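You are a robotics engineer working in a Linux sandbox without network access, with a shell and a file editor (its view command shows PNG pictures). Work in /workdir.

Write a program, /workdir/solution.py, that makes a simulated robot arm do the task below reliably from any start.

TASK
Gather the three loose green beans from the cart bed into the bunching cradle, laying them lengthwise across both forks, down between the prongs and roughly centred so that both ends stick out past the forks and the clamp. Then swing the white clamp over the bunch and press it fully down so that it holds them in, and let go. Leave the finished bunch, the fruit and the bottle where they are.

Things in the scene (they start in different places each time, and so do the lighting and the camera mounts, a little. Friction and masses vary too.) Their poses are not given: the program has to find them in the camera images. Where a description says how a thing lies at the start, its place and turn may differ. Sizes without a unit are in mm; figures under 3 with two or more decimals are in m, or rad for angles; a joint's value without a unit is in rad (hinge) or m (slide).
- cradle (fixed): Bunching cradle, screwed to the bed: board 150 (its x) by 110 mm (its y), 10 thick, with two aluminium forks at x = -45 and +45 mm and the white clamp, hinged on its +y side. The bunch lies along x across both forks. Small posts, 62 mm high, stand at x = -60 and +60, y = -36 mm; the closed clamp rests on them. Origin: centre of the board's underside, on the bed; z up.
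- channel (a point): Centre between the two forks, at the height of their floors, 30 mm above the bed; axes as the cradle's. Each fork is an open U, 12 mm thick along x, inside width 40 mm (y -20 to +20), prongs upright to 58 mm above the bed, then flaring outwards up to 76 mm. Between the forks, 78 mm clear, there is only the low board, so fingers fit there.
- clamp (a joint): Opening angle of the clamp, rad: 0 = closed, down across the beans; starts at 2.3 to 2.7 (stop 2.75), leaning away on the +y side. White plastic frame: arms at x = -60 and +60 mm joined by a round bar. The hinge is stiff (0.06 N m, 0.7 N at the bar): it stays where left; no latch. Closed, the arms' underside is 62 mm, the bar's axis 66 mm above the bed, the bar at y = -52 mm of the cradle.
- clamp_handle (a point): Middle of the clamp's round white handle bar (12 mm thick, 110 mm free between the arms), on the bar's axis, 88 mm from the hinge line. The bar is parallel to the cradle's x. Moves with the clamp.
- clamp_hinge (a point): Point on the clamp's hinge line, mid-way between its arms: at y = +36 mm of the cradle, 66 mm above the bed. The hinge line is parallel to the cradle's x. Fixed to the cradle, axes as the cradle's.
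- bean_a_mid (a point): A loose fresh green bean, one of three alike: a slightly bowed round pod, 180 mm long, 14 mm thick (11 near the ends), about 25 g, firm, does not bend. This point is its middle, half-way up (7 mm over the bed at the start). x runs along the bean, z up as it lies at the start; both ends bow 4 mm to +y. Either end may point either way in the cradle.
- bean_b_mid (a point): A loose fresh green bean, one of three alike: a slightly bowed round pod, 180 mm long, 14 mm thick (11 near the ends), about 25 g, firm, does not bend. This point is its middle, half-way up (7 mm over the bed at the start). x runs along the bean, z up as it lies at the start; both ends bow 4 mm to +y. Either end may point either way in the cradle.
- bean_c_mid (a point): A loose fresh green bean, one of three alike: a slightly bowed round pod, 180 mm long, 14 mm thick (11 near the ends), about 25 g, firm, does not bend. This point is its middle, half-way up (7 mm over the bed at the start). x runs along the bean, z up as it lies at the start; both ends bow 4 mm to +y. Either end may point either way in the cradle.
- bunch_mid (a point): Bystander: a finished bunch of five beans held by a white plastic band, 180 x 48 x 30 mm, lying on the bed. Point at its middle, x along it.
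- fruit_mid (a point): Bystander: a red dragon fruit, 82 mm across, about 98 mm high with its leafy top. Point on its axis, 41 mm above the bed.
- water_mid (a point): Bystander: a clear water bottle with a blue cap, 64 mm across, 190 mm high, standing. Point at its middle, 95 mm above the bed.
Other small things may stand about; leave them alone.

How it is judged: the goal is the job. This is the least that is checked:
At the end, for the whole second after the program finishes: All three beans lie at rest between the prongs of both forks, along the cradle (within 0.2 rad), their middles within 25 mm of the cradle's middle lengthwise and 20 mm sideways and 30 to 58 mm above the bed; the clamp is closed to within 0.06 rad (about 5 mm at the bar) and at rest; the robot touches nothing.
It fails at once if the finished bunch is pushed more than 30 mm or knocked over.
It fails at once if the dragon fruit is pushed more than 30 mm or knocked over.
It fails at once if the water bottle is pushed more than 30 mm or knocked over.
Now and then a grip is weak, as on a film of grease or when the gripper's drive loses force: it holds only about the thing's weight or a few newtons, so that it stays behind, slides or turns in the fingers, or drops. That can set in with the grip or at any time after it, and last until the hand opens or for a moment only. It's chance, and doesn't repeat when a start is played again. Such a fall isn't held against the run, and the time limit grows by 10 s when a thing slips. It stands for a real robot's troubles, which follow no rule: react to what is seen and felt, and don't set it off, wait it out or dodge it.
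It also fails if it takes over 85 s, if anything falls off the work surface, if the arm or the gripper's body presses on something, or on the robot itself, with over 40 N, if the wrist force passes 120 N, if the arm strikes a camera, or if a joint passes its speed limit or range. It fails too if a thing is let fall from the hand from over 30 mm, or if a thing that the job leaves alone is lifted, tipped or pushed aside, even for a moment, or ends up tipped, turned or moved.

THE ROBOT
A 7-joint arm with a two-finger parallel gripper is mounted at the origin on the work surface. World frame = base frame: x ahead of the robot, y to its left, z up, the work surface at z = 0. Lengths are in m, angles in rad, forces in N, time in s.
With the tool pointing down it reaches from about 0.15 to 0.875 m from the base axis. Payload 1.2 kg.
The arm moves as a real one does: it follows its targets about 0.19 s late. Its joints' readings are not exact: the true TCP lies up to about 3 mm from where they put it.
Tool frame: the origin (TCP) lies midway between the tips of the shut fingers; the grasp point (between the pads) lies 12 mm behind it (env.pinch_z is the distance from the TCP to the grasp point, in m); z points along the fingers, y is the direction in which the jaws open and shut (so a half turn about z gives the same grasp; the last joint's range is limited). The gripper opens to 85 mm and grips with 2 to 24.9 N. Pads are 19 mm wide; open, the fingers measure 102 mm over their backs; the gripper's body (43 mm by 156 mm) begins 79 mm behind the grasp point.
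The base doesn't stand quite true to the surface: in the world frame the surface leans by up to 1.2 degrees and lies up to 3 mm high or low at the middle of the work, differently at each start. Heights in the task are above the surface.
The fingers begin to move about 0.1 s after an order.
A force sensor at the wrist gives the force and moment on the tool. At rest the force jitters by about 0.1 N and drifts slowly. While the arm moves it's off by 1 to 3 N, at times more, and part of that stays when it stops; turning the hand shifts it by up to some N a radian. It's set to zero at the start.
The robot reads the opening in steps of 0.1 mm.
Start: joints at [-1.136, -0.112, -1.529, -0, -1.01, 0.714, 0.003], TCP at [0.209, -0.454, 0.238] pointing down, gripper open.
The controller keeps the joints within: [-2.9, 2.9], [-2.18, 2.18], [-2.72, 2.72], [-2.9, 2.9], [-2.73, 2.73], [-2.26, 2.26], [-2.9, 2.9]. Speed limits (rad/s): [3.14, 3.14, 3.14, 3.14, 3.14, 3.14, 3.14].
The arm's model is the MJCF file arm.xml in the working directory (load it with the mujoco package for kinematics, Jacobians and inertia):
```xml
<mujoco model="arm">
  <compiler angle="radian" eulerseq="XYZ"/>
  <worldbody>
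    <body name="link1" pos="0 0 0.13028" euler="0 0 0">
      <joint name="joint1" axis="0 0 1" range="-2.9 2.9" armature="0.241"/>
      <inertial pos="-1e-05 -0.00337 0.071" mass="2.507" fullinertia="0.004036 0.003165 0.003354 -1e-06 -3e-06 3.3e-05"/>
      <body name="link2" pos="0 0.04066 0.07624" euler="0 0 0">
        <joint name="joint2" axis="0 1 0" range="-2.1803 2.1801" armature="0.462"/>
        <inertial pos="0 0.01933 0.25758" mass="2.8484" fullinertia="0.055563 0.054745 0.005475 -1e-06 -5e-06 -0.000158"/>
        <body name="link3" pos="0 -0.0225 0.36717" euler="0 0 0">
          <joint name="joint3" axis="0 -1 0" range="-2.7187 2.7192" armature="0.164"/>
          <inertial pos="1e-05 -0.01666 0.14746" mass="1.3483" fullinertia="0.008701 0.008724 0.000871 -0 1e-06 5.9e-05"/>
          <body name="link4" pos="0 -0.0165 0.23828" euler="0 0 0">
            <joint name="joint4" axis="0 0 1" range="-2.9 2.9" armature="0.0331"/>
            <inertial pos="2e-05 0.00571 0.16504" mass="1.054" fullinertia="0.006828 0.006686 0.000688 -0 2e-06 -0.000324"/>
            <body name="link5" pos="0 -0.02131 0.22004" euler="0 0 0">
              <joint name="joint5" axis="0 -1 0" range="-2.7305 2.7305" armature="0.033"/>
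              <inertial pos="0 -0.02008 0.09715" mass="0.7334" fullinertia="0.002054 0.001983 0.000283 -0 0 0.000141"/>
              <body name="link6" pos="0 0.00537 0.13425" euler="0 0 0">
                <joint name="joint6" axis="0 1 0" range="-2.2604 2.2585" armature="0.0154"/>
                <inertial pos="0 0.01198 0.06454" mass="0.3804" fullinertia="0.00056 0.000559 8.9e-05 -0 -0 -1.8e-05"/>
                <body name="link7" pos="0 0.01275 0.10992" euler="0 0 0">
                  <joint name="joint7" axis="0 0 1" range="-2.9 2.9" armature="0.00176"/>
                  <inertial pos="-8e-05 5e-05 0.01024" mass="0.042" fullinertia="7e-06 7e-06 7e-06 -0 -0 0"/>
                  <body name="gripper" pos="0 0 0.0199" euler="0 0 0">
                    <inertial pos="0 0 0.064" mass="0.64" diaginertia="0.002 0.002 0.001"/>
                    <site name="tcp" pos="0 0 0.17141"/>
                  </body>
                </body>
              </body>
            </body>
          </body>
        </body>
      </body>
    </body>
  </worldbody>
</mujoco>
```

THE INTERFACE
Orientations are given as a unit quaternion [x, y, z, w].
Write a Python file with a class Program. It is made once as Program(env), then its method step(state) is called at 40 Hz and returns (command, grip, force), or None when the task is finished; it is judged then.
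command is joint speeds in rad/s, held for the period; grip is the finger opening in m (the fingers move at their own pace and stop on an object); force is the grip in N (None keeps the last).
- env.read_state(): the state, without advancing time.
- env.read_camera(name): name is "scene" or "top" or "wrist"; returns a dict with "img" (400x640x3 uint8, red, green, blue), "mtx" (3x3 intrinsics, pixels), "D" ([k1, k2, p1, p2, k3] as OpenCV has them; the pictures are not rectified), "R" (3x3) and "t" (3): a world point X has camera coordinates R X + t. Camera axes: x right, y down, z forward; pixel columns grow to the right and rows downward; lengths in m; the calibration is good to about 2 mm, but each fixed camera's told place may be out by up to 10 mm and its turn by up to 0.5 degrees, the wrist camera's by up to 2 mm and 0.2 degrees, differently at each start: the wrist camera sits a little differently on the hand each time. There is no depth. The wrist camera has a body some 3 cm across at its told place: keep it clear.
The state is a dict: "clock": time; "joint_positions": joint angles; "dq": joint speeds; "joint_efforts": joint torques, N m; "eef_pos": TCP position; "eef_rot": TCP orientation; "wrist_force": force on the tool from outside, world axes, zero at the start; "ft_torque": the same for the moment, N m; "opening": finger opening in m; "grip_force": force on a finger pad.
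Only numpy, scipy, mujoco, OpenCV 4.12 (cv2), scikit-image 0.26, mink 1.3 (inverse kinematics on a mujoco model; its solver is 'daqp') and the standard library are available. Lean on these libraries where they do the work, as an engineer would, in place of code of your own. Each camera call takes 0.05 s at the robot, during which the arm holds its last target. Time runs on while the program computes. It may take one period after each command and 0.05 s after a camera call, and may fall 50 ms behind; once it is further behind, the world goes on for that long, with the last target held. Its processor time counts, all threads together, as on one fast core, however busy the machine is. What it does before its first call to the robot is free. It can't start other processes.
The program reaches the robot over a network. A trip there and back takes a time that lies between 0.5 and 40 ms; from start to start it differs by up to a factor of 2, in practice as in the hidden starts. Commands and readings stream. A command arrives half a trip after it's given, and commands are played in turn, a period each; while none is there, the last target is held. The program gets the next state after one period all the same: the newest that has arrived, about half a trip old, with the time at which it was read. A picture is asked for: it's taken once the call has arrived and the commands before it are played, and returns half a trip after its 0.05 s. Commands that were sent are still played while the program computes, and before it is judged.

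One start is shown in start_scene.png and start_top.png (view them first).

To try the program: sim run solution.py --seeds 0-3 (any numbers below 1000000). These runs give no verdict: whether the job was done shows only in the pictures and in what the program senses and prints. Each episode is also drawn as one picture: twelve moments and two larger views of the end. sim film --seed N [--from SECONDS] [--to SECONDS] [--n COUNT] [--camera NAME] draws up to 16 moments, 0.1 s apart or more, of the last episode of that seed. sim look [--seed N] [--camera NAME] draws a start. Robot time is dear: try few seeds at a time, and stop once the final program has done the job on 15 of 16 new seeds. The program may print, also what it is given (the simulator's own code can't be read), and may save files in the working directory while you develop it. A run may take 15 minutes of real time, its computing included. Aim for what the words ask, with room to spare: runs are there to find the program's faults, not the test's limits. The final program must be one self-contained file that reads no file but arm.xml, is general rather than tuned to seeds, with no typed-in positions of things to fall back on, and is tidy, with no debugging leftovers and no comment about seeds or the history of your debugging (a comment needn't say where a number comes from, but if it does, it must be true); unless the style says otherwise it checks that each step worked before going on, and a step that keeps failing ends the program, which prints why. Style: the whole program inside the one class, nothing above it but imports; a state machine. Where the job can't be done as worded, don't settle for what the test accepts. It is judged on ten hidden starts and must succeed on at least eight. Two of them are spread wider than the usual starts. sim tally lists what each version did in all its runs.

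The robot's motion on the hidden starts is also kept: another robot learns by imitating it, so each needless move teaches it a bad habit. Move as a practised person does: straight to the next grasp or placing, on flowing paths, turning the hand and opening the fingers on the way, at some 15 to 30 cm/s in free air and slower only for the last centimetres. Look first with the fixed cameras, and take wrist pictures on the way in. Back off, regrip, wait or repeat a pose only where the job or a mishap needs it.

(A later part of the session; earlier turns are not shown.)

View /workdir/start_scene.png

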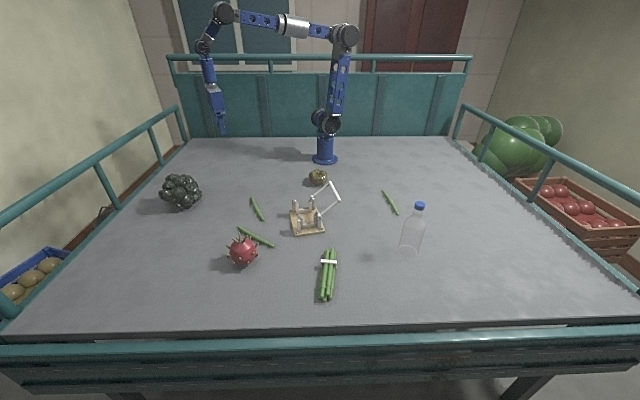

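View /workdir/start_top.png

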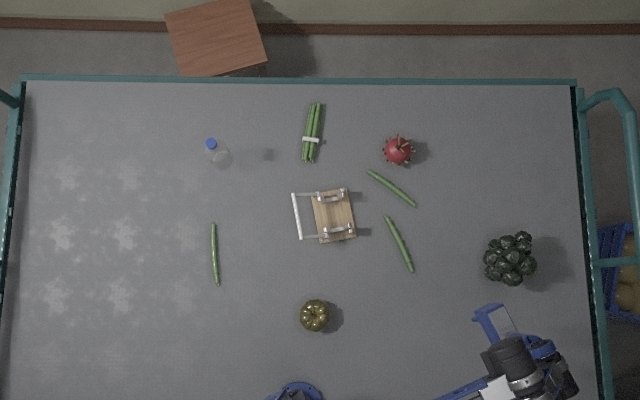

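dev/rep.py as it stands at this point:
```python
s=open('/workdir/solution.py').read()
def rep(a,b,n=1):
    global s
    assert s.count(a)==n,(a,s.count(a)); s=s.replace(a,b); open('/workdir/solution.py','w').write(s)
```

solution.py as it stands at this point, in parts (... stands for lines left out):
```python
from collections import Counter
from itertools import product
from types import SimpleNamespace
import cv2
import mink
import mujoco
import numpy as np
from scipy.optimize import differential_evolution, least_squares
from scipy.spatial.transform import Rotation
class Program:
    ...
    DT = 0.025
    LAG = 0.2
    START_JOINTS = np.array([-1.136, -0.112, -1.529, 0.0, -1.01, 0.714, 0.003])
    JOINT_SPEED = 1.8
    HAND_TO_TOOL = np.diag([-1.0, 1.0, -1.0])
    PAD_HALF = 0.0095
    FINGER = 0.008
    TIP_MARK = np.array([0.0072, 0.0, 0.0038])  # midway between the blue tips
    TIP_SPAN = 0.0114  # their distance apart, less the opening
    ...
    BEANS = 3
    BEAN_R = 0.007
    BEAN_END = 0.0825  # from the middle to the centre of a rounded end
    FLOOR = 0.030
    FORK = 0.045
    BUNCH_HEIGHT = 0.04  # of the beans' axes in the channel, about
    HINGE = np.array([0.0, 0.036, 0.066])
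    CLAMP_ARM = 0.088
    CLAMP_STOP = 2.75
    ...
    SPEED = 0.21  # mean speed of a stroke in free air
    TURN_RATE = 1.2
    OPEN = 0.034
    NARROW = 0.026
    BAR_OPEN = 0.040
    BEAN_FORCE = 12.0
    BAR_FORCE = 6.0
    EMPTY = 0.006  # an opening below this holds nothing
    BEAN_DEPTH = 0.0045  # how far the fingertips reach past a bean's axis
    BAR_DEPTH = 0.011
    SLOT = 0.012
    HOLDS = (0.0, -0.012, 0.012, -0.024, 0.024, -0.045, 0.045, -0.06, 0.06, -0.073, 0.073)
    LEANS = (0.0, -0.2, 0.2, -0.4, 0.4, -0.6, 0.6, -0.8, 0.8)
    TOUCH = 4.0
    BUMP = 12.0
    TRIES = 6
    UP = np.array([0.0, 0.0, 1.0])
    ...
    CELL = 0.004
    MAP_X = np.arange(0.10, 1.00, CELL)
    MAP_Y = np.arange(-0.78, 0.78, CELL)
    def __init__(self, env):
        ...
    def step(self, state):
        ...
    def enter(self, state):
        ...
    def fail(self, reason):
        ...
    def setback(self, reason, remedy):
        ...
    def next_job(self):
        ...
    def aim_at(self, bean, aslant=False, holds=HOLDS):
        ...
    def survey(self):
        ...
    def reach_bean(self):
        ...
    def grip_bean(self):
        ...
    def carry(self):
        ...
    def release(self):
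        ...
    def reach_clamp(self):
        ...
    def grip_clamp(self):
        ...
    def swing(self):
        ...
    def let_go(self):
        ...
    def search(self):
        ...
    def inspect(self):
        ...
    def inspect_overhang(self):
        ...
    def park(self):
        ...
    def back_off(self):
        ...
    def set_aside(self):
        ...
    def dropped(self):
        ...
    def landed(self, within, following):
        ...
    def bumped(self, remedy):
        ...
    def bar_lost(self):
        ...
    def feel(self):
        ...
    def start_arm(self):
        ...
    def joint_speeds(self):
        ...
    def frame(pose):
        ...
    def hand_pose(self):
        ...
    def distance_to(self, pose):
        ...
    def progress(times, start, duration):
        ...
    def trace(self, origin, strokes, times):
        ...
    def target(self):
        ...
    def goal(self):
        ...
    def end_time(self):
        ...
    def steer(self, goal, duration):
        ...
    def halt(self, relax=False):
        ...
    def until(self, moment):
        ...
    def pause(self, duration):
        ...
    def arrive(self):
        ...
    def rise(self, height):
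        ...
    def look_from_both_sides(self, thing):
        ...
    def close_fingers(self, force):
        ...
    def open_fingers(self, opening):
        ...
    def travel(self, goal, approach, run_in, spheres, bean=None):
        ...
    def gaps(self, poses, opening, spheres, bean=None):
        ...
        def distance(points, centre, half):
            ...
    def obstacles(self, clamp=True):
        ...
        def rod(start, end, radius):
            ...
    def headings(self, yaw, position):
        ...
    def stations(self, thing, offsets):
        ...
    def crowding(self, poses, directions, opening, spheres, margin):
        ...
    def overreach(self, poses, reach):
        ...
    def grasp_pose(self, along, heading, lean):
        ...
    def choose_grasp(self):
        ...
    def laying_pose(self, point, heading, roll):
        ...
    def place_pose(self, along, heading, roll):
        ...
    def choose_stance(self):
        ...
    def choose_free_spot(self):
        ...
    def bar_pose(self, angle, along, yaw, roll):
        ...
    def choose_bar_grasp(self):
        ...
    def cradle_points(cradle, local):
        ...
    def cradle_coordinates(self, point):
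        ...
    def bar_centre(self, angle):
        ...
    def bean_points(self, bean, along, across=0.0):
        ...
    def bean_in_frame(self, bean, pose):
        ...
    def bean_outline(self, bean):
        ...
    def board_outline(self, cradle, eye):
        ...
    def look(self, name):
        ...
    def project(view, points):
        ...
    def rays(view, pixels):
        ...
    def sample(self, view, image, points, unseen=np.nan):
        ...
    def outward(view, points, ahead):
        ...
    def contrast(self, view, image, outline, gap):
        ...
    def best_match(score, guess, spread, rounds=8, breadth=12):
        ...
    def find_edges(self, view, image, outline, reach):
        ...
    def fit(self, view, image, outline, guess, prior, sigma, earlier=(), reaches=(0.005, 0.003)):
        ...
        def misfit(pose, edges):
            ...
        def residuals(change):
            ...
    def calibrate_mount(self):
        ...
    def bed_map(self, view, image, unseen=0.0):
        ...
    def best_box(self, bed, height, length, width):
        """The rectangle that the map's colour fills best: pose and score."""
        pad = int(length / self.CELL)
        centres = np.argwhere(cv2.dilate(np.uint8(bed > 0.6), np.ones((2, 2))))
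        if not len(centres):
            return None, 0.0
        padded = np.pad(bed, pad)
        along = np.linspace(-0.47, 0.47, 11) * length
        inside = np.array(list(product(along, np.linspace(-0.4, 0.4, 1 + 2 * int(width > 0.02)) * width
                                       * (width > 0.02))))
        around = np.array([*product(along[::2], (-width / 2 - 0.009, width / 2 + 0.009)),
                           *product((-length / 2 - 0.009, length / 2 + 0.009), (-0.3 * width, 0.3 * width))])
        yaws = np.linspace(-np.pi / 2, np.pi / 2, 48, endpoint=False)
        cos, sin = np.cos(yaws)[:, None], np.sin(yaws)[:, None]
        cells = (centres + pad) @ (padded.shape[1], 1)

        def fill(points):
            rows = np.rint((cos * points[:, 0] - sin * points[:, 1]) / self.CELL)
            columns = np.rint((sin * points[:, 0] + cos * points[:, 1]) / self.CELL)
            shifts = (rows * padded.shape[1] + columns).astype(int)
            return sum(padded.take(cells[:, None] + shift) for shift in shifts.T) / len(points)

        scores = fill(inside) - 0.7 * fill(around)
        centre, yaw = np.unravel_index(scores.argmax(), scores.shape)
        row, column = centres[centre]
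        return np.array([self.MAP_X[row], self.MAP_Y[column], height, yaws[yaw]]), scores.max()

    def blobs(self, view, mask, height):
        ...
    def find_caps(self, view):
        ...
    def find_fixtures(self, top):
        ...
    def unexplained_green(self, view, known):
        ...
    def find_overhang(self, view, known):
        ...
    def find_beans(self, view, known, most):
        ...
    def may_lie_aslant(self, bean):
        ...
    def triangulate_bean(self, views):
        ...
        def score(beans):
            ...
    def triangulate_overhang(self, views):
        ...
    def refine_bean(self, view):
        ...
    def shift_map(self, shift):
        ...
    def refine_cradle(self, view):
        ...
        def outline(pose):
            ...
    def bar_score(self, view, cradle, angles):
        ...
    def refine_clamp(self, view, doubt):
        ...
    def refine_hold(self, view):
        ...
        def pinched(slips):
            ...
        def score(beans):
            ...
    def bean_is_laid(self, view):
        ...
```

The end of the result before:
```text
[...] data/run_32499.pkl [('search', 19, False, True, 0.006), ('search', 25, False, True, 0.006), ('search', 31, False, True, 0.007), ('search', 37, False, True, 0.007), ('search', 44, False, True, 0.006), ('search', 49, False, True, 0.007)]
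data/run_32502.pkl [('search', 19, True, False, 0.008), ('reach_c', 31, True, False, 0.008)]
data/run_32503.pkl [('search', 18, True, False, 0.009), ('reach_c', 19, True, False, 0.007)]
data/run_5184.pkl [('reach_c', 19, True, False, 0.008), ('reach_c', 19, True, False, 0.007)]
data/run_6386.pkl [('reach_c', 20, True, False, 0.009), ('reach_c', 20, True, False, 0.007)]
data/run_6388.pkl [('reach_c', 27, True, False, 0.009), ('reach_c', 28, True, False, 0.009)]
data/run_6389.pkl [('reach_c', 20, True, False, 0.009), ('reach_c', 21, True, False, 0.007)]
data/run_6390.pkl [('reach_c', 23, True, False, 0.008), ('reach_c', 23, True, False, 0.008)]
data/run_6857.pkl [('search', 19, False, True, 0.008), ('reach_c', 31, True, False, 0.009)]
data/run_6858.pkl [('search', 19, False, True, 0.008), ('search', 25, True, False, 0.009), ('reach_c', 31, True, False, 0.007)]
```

```bash
cd /workdir && python - <<'E'
import sys; sys.path.insert(0,'dev')
from rep import rep
rep('''        inside = np.array(list(product(along, np.linspace(-0.4, 0.4, 1 + 2 * int(width > 0.02)) * width
                                       * (width > 0.02))))
''','''        across = (-0.4 * width, 0.0, 0.4 * width) if width > 0.02 else (0.0,)
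        inside = np.array(list(product(along, across)))
''')
E
OMP_NUM_THREADS=1 timeout 900 python dev/mock.py 60 | tail -8; sim run solution.py --seeds 200-203
```

```text
mean t 21.048749999999874 regrasp 0.025 0.05 cpu [0.02930044 0.04949975 0.13918764]
seed 200: ran (25.53 s, 0.07 s of it while the program computed)
  peaks (forces smoothed over 0.04 s; joint_speed as a share of its limit): {'wrist_N': 10.98, 'joint_speed': 0.41}
  printed:
    Bunch clamped after 24.1 s.
seed 201: ran (27.64 s, 0.07 s of it while the program computed)
  peaks (forces smoothed over 0.04 s; joint_speed as a share of its limit): {'wrist_N': 7.93, 'joint_speed': 0.19}
  printed:
    9.4 s, carry: the bean slipped out
    Bunch clamped after 26.3 s.
seed 202: ran (24.3 s, 0.07 s of it while the program computed)
  peaks (forces smoothed over 0.04 s; joint_speed as a share of its limit): {'wrist_N': 11.39, 'joint_speed': 0.4}
  printed:
    Bunch clamped after 22.9 s.
seed 203: ran (27.17 s, 0.07 s of it while the program computed)
  peaks (forces smoothed over 0.04 s; joint_speed as a share of its limit): {'wrist_N': 17.8, 'joint_speed': 0.43}
  printed:
    20.1 s, swing: the bar slipped out
    Bunch clamped after 25.8 s.
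seed 200 drawn, picture: /workdir/pics/film_34_200.png
seed 201 drawn, picture: /workdir/pics/film_34_201.png
seed 202 drawn, picture: /workdir/pics/film_34_202.png
seed 203 drawn, picture: /workdir/pics/film_34_203.png
4 run
```

View /workdir/pics/film_34_201.png

View /workdir/pics/film_34_203.png

```bash
cd /workdir && cat > dev/ends.py <<'E'
import sys,glob,cv2,numpy as np,os
ims=[]
for s in sys.argv[1:]:
    f=max(glob.glob(f'pics/film_*_{s}.png'),key=os.path.getmtime)
    im=cv2.imread(f)[675:].copy(); cv2.putText(im,s,(10,60),0,1,(0,0,255),2); ims.append(im)
cv2.imwrite('pics/ends.png',np.vstack(ims))
E
python dev/ends.py 200 202
```

View /workdir/pics/ends.png

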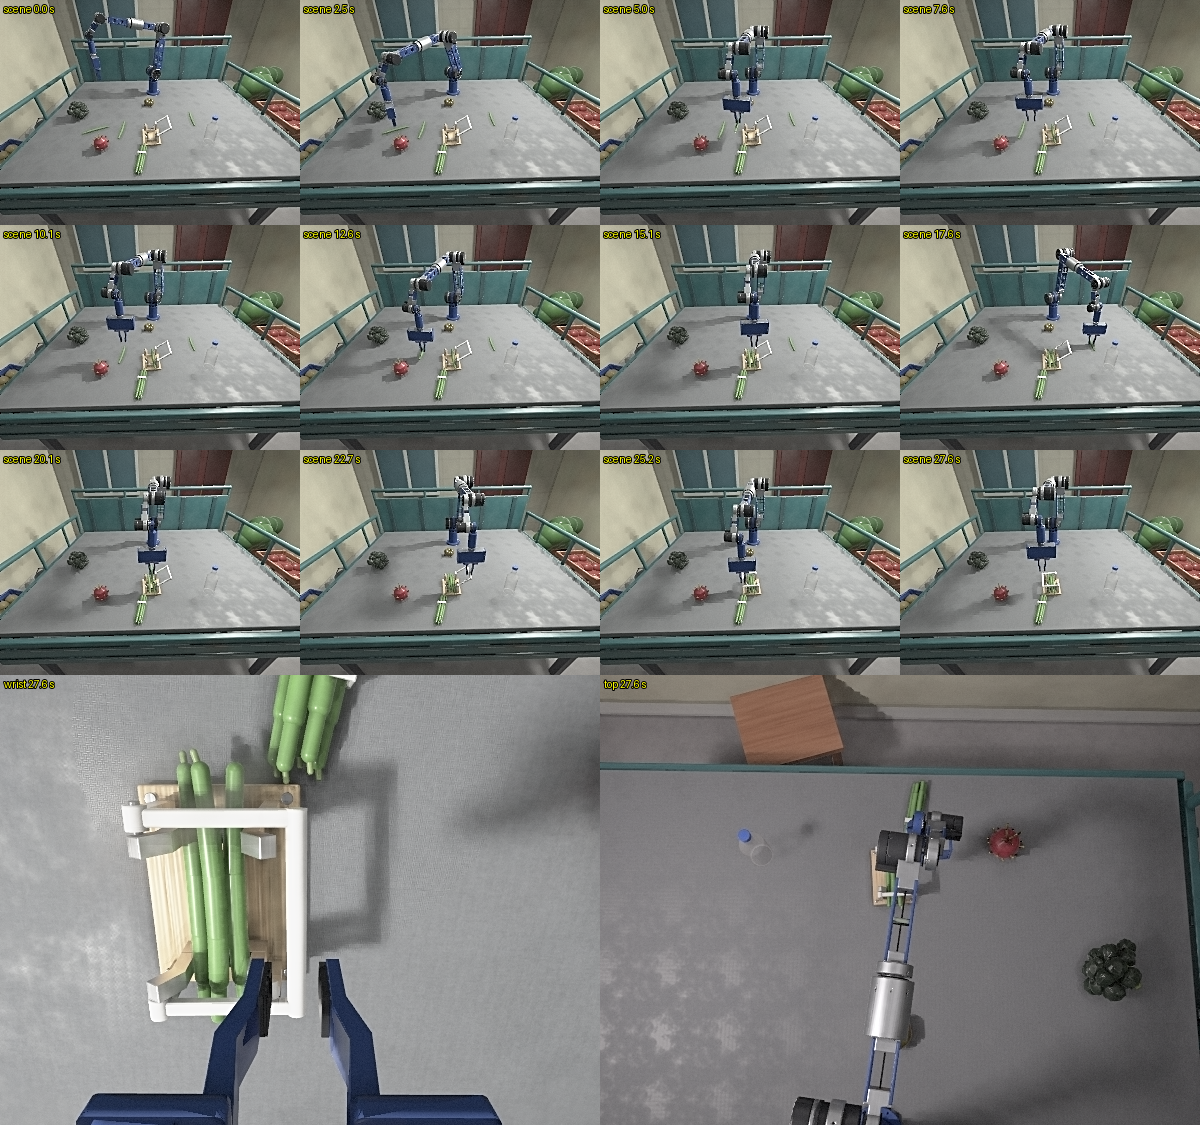

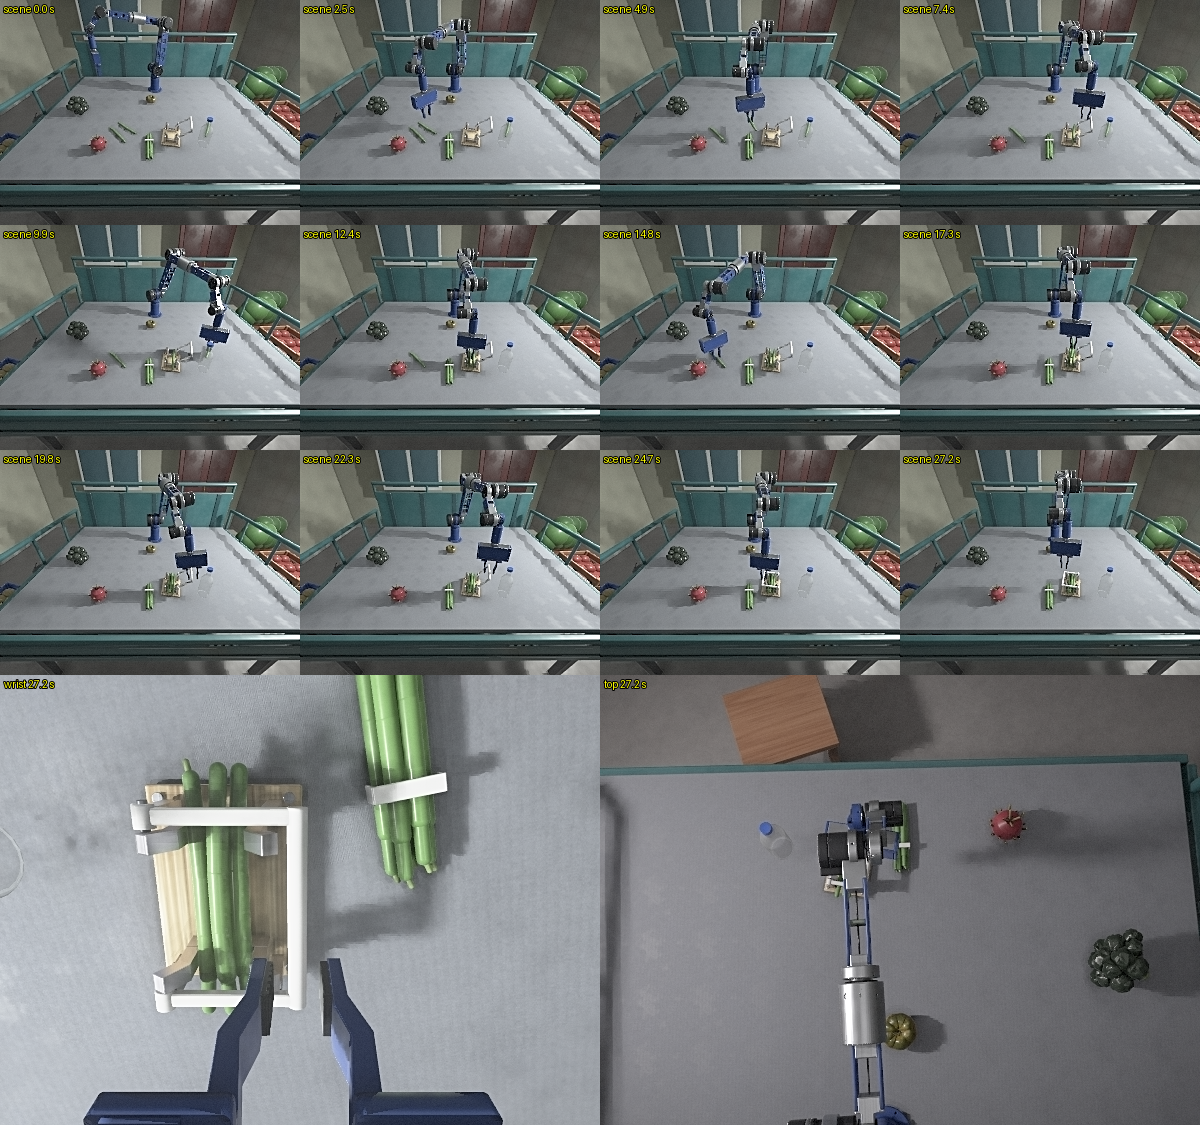

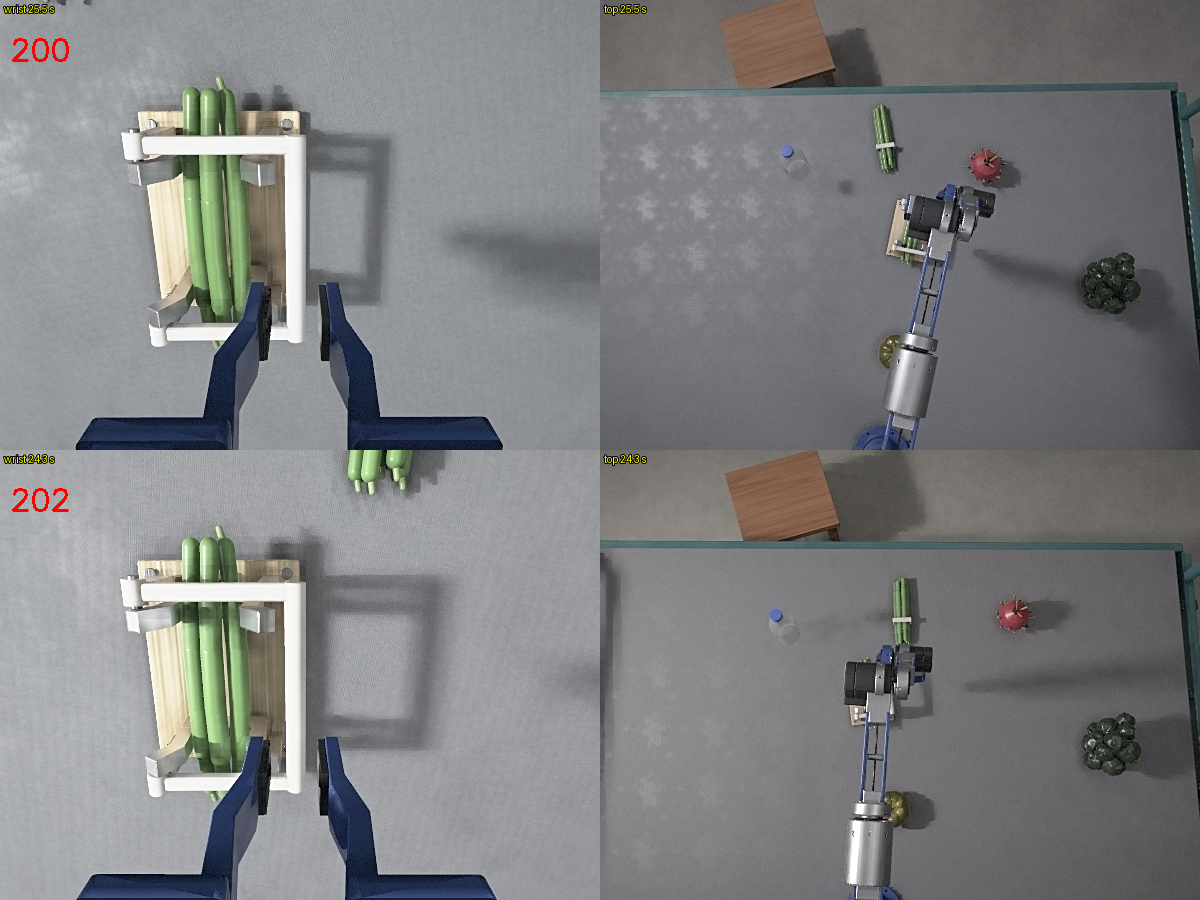

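```bash
cd /workdir && sim film --seed 203 --from 18.6 --to 20.8 --n 12 --camera wrist; sim film --seed 201 --from 8.4 --to 10.2 --n 12 --camera wrist; sim tally | tail -2
```

```text
picture: /workdir/pics/part_0_203.png
picture: /workdir/pics/part_1_201.png
version 7, dev/f3.py: 5 runs, on seeds 2,5,8; peak wrist force 11 N, highest fall 62 mm, largest shift of a thing to be left alone 0 mm
version 8, solution.py as it stands: 4 runs, on seeds 200-203; peak wrist force 18 N, highest fall 4 mm, largest shift of a thing to be left alone 0 mm
```

View /workdir/pics/part_0_203.png

View /workdir/pics/part_1_201.png

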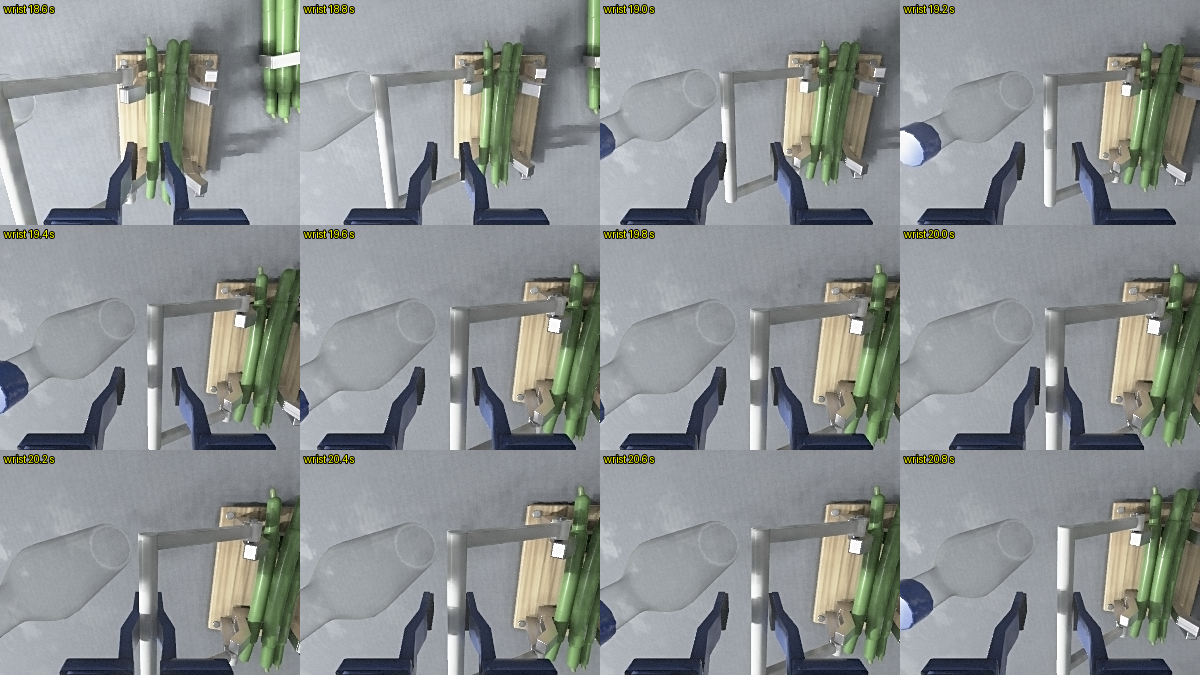

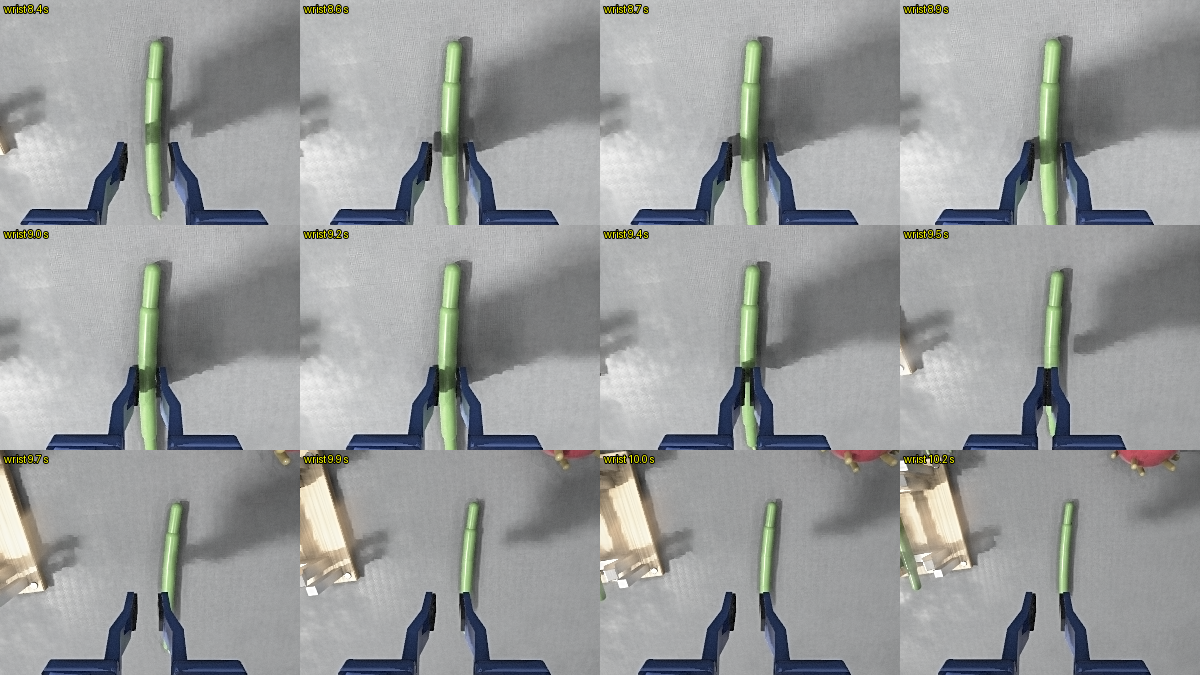

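```bash
cd /workdir && sim film --seed 203 --from 19.8 --to 20.3 --n 4 --camera wrist; cat dev/dbg.py dev/show.py dev/plot.py; sim run dev/dbg.py --seeds 201,203
```

```text
picture: /workdir/pics/part_2_203.png
import sys, pickle, os, time, numpy as np
sys.path.insert(0,'/workdir')
import solution
class Program(solution.Program):
    def __init__(s, env):
        s.log=[]; s.pics=[]; s.notes=[]; outer=s
        class E:
            def read_camera(_,n):
                c=env.read_camera(n); outer.pics.append(dict(c,name=n,state=outer.state,clock=outer.sensed['clock'])); return c
        super().__init__(E())
    def note(s,*a):
        with np.printoptions(precision=4,suppress=True,linewidth=200):
            s.notes.append(' '.join(['%.2f'%(s.sensed['clock'] if s.sensed else 0)]+[str(x) for x in a]))
    def enter(s,st):
        if s.sensed: s.note('->',st,'err',((s.hand_pose()-s.goal())[:3]*1000).round(1),'F',s.sensed['wrist_force'].round(1),'op %.1f'%(s.sensed['opening']*1e3))
        super().enter(st)
    def triangulate_bean(s,v):
        b=s.bean; r=super().triangulate_bean(v); s.note("  tri",r,b,s.bean); return r
    def triangulate_overhang(s,v):
        r=super().triangulate_overhang(v); s.note("  tri-o",r,s.overhang,s.bean); return r
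    def refine_bean(s,v):
        r=super().refine_bean(v); s.note('  bean',r,s.bean,'z',s.sensed['eef_pos'][2].round(3)); return r
    def refine_cradle(s,v):
        super().refine_cradle(v); s.note('  cradle',len(s.board_edges),s.cradle,'at',s.cradle_coordinates(s.sensed['eef_pos']))
    def refine_clamp(s,*a,**k):
        c=s.clamp; super().refine_clamp(*a,**k); s.note('  clamp %.2f %.2f'%(c,s.clamp))
    def refine_hold(s,v):
        h=s.held; r=super().refine_hold(v); s.note('  held',r,h,s.held); return r
    def bean_is_laid(s,v):
        r=super().bean_is_laid(v); s.note('  laid',r,'%.4f'%s.first_y); return r
    def choose_grasp(s):
        r=super().choose_grasp(); s.note('  grasp',r); return r
    def choose_stance(s):
        r=super().choose_stance(); s.note('  stance',r); return r
    def choose_bar_grasp(s):
        r=super().choose_bar_grasp(); s.note('  bar',r); return r
    def step(s,st):
        try: r=super().step(st)
        except Exception:
            s.dump(); raise
        s.log.append(dict(st,state=s.state,target=s.target(),qc=s.arm.q.copy(),clamp=s.clamp,cradle=None if s.cradle is None else s.cradle.copy()))
        if r is None: s.dump()
        return r
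    def dump(s):
        fn='/workdir/data/run_%d.pkl'%os.getpid()
        pickle.dump((s.log,s.pics,s.notes),open(fn,'wb')); print(fn)
import pickle,sys,numpy as np,cv2
log,pics,notes=pickle.load(open('data/run_%s.pkl'%sys.argv[1],'rb'))
print('\n'.join(notes))
ims=[]
for c in pics:
    im=c['img'].copy(); cv2.putText(im,'%s %.1f'%(c['state'],c['clock']),(5,25),0,.9,(255,255,0),2); ims.append(cv2.resize(im,None,fx=.6,fy=.6,interpolation=cv2.INTER_AREA))
while len(ims)%5: ims.append(0*ims[0])
cv2.imwrite('pics/a.png',np.vstack([np.hstack(ims[i:i+5]) for i in range(0,len(ims),5)])[...,::-1])
import pickle,sys,numpy as np,cv2
log,pics,notes=pickle.load(open('data/run_%s.pkl'%sys.argv[1],'rb'))
t=np.array([l['clock'] for l in log]); P=np.array([l['eef_pos'] for l in log]); F=np.array([l['wrist_force'] for l in log])
v=np.r_[0,np.linalg.norm(np.diff(P,axis=0),axis=1)/np.maximum(np.diff(t),1e-3)]
W=1900; im=np.full((1000,W,3),255,'u1'); X=t/t[-1]*(W-60)+50
def pl(y,row,lo,hi,col,name=None):
    Y=row*250+240-(np.array(y)-lo)/(hi-lo)*230; cv2.polylines(im,[np.c_[X,Y].astype('i4')],False,col,1,cv2.LINE_AA)
    if name:
        for g in np.linspace(lo,hi,5):
            yy=int(row*250+240-(g-lo)/(hi-lo)*230); cv2.line(im,(50,yy),(W,yy),(220,220,220)); cv2.putText(im,'%.3g'%g,(2,yy+4),0,.4,(0,0,0))
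        cv2.putText(im,name,(60,row*250+25),0,.5,(0,0,0))
pl(v,0,0,.4,(0,0,0),'speed'); pl(P[:,2],1,0,.24,(0,0,0),'z'); pl([l['opening'] for l in log],1,0,.24,(0,150,0))
for j,c in enumerate([(0,0,255),(0,160,0),(255,0,0)]): pl(F[:,j],2,-10,10,c,'F')
for j,c in enumerate([(0,0,255),(0,160,0),(255,0,0),(0,0,0),(200,0,200),(200,200,0),(0,150,250)]): pl([l['joint_positions'][j] for l in log],3,-3,3,c,'q')
for k in range(1,len(log)):
    if log[k]['state']!=log[k-1]['state']: cv2.line(im,(int(X[k]),0),(int(X[k]),1000),(180,180,180)); cv2.putText(im,log[k]['state'][:7],(int(X[k]),260+(k%3)*14),0,.4,(0,0,200))
cv2.imwrite('pics/b.png',im)
seed 201: ran (24.57 s, 0.05 s of it while the program computed)
  peaks (forces smoothed over 0.04 s; joint_speed as a share of its limit): {'wrist_N': 8.46, 'joint_speed': 0.19}
  printed:
    Bunch clamped after 23.2 s.
    /workdir/data/run_18781.pkl
seed 203: ran (27.16 s, 0.05 s of it while the program computed)
  peaks (forces smoothed over 0.04 s; joint_speed as a share of its limit): {'wrist_N': 17.96, 'joint_speed': 0.43}
  printed:
    20.1 s, swing: the bar slipped out
    Bunch clamped after 25.8 s.
    /workdir/data/run_18784.pkl
seed 201 drawn, picture: /workdir/pics/film_36_201.png
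seed 203 drawn, picture: /workdir/pics/film_36_203.png
2 run
```

```bash
cd /workdir && python dev/show.py 18784 | tail -28; python - <<'E'
import pickle,numpy as np
np.set_printoptions(precision=4,suppress=True,linewidth=200)
log,pics,notes=pickle.load(open('data/run_18784.pkl','rb'))
for l in log:
    if 19.6<l['clock']<20.4 or 22.1<l['clock']<22.8: print('%.2f'%l['clock'],l['state'],l['eef_pos'],l['wrist_force'].round(1),'%.1f'%(l['opening']*1e3),round(l['grip_force'],1))
E
```

View /workdir/pics/part_2_203.png

```text
12.24 -> reach_bean err [-0.5 -0.9 -0. ] F [ 0.4 -1.3 -0.5] op 16.0
12.24   grasp [0.     0.7199 0.    ]
12.84   laid True 0.0123
14.04   bean True [ 0.6573 -0.2581  0.0124  0.7369  0.0004 -0.004 ] z 0.097
14.47   bean True [ 0.6572 -0.2578  0.0122  0.7348  0.0004 -0.0039] z 0.055
14.97 -> grip_bean err [-0.1  0.4  2.5] F [ 1.2 -1.1 -0.5] op 26.0
15.24 -> carry err [-0.5  0.3 -0.8] F [ 1.3 -0.2  1. ] op 13.6
15.24   stance [ 0.     -0.1948  0.    ]
16.94   cradle 4 [ 0.6781  0.0778  0.0012 -0.1927] at [ 0.0049 -0.0411  0.1269]
16.94   held True [ 0.0001  0.      0.0053  0.     -0.0005 -0.0039] [-0.0001  0.0002  0.0039 -0.0039  0.     -0.0036]
17.92 -> release err [-0.  -2.2  1.7] F [ 0.6 -0.5 -0.5] op 13.6
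18.09 -> reach_clamp err [-0.2 -1.  -0.3] F [ 0.9 -0.2  0.5] op 16.0
18.09   bar [ 0.     -0.1927  0.25  ]
18.97   laid True 0.0123
18.97   clamp 2.53 2.72
19.62 -> grip_clamp err [-0.5 -0.5  2.1] F [ 1.4 -0.4 -0. ] op 40.0
20.02 -> swing err [-1.5 -4.6 -3. ] F [-0.3 -6.8 -6.5] op 9.9
20.07 -> back_off err [-1.7 -5.3 -5. ] F [ 0.6 -5.  -4.7] op 5.7
21.23   cradle 5 [ 0.6781  0.0776  0.0018 -0.1922] at [-0.0008  0.1208  0.1881]
21.23   clamp 2.71 2.25
21.23 -> reach_clamp err [-0.4  2.2 -1.3] F [0.2 0.2 0.3] op 34.1
21.23   bar [ 0.     -0.1922  0.    ]
21.78   clamp 2.25 2.25
22.44 -> grip_clamp err [ 0.8 -1.4  1.7] F [ 0.9  0.1 -0.1] op 40.0
22.84 -> swing err [-0.4 -1.1 -0.9] F [ 0.8 -0.9 -2.2] op 11.8
24.64 -> let_go err [ 0.7 -0.6  6.7] F [1.6 0.1 7.6] op 11.8
25.77   clamp 0.00 0.00
25.77 -> done err [-0.3 -0.4 -2.7] F [ 0.3 -0.3  0.1] op 20.0
19.62 grip_clamp [0.7003 0.1939 0.095 ] [ 1.4 -0.4 -0. ] 40.0 0.0
19.65 grip_clamp [0.7004 0.1942 0.0944] [ 0.9 -0.7 -0.4] 40.0 0.0
19.68 grip_clamp [0.7005 0.1944 0.0939] [ 0.6 -0.5 -0.3] 40.0 0.0
19.70 grip_clamp [0.7006 0.1945 0.0936] [ 0.4 -0.5 -0.6] 40.0 0.0
19.73 grip_clamp [0.7007 0.1946 0.0934] [ 0.5 -0.5 -0.1] 40.0 0.0
19.75 grip_clamp [0.7007 0.1945 0.0932] [ 0.5 -0.6 -0.1] 40.0 0.0
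19.77 grip_clamp [0.7007 0.1944 0.093 ] [ 0.9 -0.3  0.1] 39.1 0.0
19.80 grip_clamp [0.7008 0.1941 0.0928] [ 0.6 -0.4  0.2] 37.2 0.0
19.82 grip_clamp [0.7008 0.1939 0.0927] [ 1.  -0.5 -0.2] 34.8 0.0
19.85 grip_clamp [0.7009 0.1939 0.0926] [ 0.8 -0.3 -0.2] 31.9 0.0
19.88 grip_clamp [0.7008 0.1942 0.0925] [ 0.6 -0.4 -0.3] 29.0 0.0
19.90 grip_clamp [0.7006 0.1944 0.0925] [ 0.7 -0.3  0.1] 25.8 0.0
19.93 grip_clamp [0.7005 0.1945 0.0924] [ 0.6 -0.2 -0.3] 22.7 0.0
19.95 grip_clamp [0.7002 0.1935 0.0919] [ 0.5 -4.3 -2.3] 19.6 1.1
19.98 grip_clamp [0.6999 0.1923 0.0913] [ 0.3 -4.2 -2.1] 16.3 1.5
20.00 grip_clamp [0.6997 0.191  0.0907] [-0.4 -5.1 -4.3] 13.2 2.4
20.02 swing [0.6994 0.1898 0.0899] [-0.3 -6.8 -6.5] 9.9 4.1
20.05 swing [0.6991 0.1888 0.0891] [ 0.1 -8.8 -4.5] 6.7 1.8
20.07 back_off [0.6991 0.1888 0.0887] [ 0.6 -5.  -4.7] 5.7 6.0
20.10 back_off [0.6991 0.1888 0.0886] [ 0.6 -6.5 -5. ] 5.7 6.0
20.12 back_off [0.6991 0.1888 0.0886] [ 0.7 -6.4 -5.1] 5.7 6.0
20.15 back_off [0.6991 0.1888 0.0886] [ 0.4 -5.2 -4.5] 5.7 6.0
20.18 back_off [0.6991 0.1888 0.0886] [ 0.4 -6.  -4.6] 5.7 6.0
20.20 back_off [0.6991 0.1888 0.0886] [ 0.7 -6.  -4.5] 5.7 6.0
20.23 back_off [0.6992 0.189  0.0887] [ 0.1 -4.5 -3.4] 6.5 1.9
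20.25 back_off [0.6994 0.1898 0.089 ] [ 0.5 -2.6 -3.5] 8.5 1.4
20.27 back_off [0.6995 0.191  0.0893] [ 0.7 -1.1 -2.6] 10.9 1.0
20.30 back_off [0.6998 0.1921 0.0896] [ 0.7 -0.8 -1.4] 13.6 0.2
20.32 back_off [0.6996 0.1931 0.09  ] [ 1.1  0.3 -0. ] 16.6 0.0
20.35 back_off [0.6993 0.1938 0.0901] [0.9 0.3 0.1] 19.7 0.0
20.38 back_off [0.6991 0.1942 0.0898] [ 0.9  0.3 -0.4] 22.9 0.0
22.12 reach_clamp [0.6973 0.1706 0.1512] [ 0.   0.4 -0. ] 39.3 0.0
22.14 reach_clamp [0.6977 0.1697 0.1487] [0.7 0.1 0. ] 39.6 0.0
22.17 reach_clamp [0.6979 0.1688 0.1462] [ 2.  -0.1 -0.6] 39.8 0.0
22.19 reach_clamp [0.6979 0.1678 0.1437] [ 2.4  0.3 -0.1] 39.9 0.0
22.22 reach_clamp [0.6977 0.1668 0.1413] [ 2.   0.5 -0.9] 39.9 0.0
22.24 reach_clamp [0.6977 0.1657 0.139 ] [1.2 0.3 0.3] 39.9 0.0
22.27 reach_clamp [0.6977 0.1645 0.1368] [ 0.7 -0.3  0. ] 39.9 0.0
22.29 reach_clamp [0.6978 0.1637 0.1347] [ 0.1 -1.4 -0.1] 40.0 0.0
22.32 reach_clamp [0.6976 0.1639 0.1329] [ 0.6 -1.1  0.2] 40.0 0.0
22.34 reach_clamp [0.6972 0.1652 0.1313] [ 0.2  1.4 -0.1] 40.0 0.0
22.37 reach_clamp [0.697  0.1651 0.1299] [ 1.  -2.2  0.2] 40.0 0.0
22.39 reach_clamp [0.6967 0.1656 0.1287] [1.1 0.4 0.2] 40.0 0.0
22.42 reach_clamp [0.6965 0.1655 0.1278] [ 0.9 -1.6  0. ] 40.0 0.0
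22.44 grip_clamp [0.6964 0.1657 0.127 ] [ 0.9  0.1 -0.1] 40.0 0.0
22.47 grip_clamp [0.6964 0.1656 0.1265] [ 1.1 -0.9 -0.4] 40.0 0.0
22.49 grip_clamp [0.6964 0.1657 0.1261] [ 1.1 -0.7 -0.5] 40.0 0.0
22.52 grip_clamp [0.6963 0.1658 0.1259] [ 0.7 -0.9 -0.1] 40.0 0.0
22.54 grip_clamp [0.6963 0.1659 0.1257] [ 0.7 -0.9 -0.1] 40.0 0.0
22.57 grip_clamp [0.6962 0.1662 0.1255] [ 1.  -0.5 -0.1] 40.0 0.0
22.59 grip_clamp [0.6961 0.1663 0.1254] [ 0.9 -0.5 -0.2] 39.1 0.0
22.62 grip_clamp [0.6961 0.1665 0.1253] [ 1.  -0.2 -0.2] 37.2 0.0
22.64 grip_clamp [0.6959 0.1666 0.1252] [ 0.7 -0.3  0.1] 34.8 0.0
22.67 grip_clamp [0.6958 0.1667 0.1251] [ 0.6 -0.4  0.2] 31.9 0.0
22.69 grip_clamp [0.6958 0.1668 0.125 ] [ 0.6 -0.4  0.3] 29.0 0.0
22.72 grip_clamp [0.6957 0.1669 0.1249] [ 1.1 -0.6 -0.1] 25.8 0.0
22.74 grip_clamp [0.6956 0.1669 0.1248] [ 0.8 -0.6  0.1] 22.7 0.0
22.77 grip_clamp [0.6956 0.167  0.1248] [ 0.6 -0.6  0. ] 19.6 0.0
22.79 grip_clamp [0.6955 0.1671 0.1247] [ 0.8 -0.6  0.1] 16.3 0.0
```

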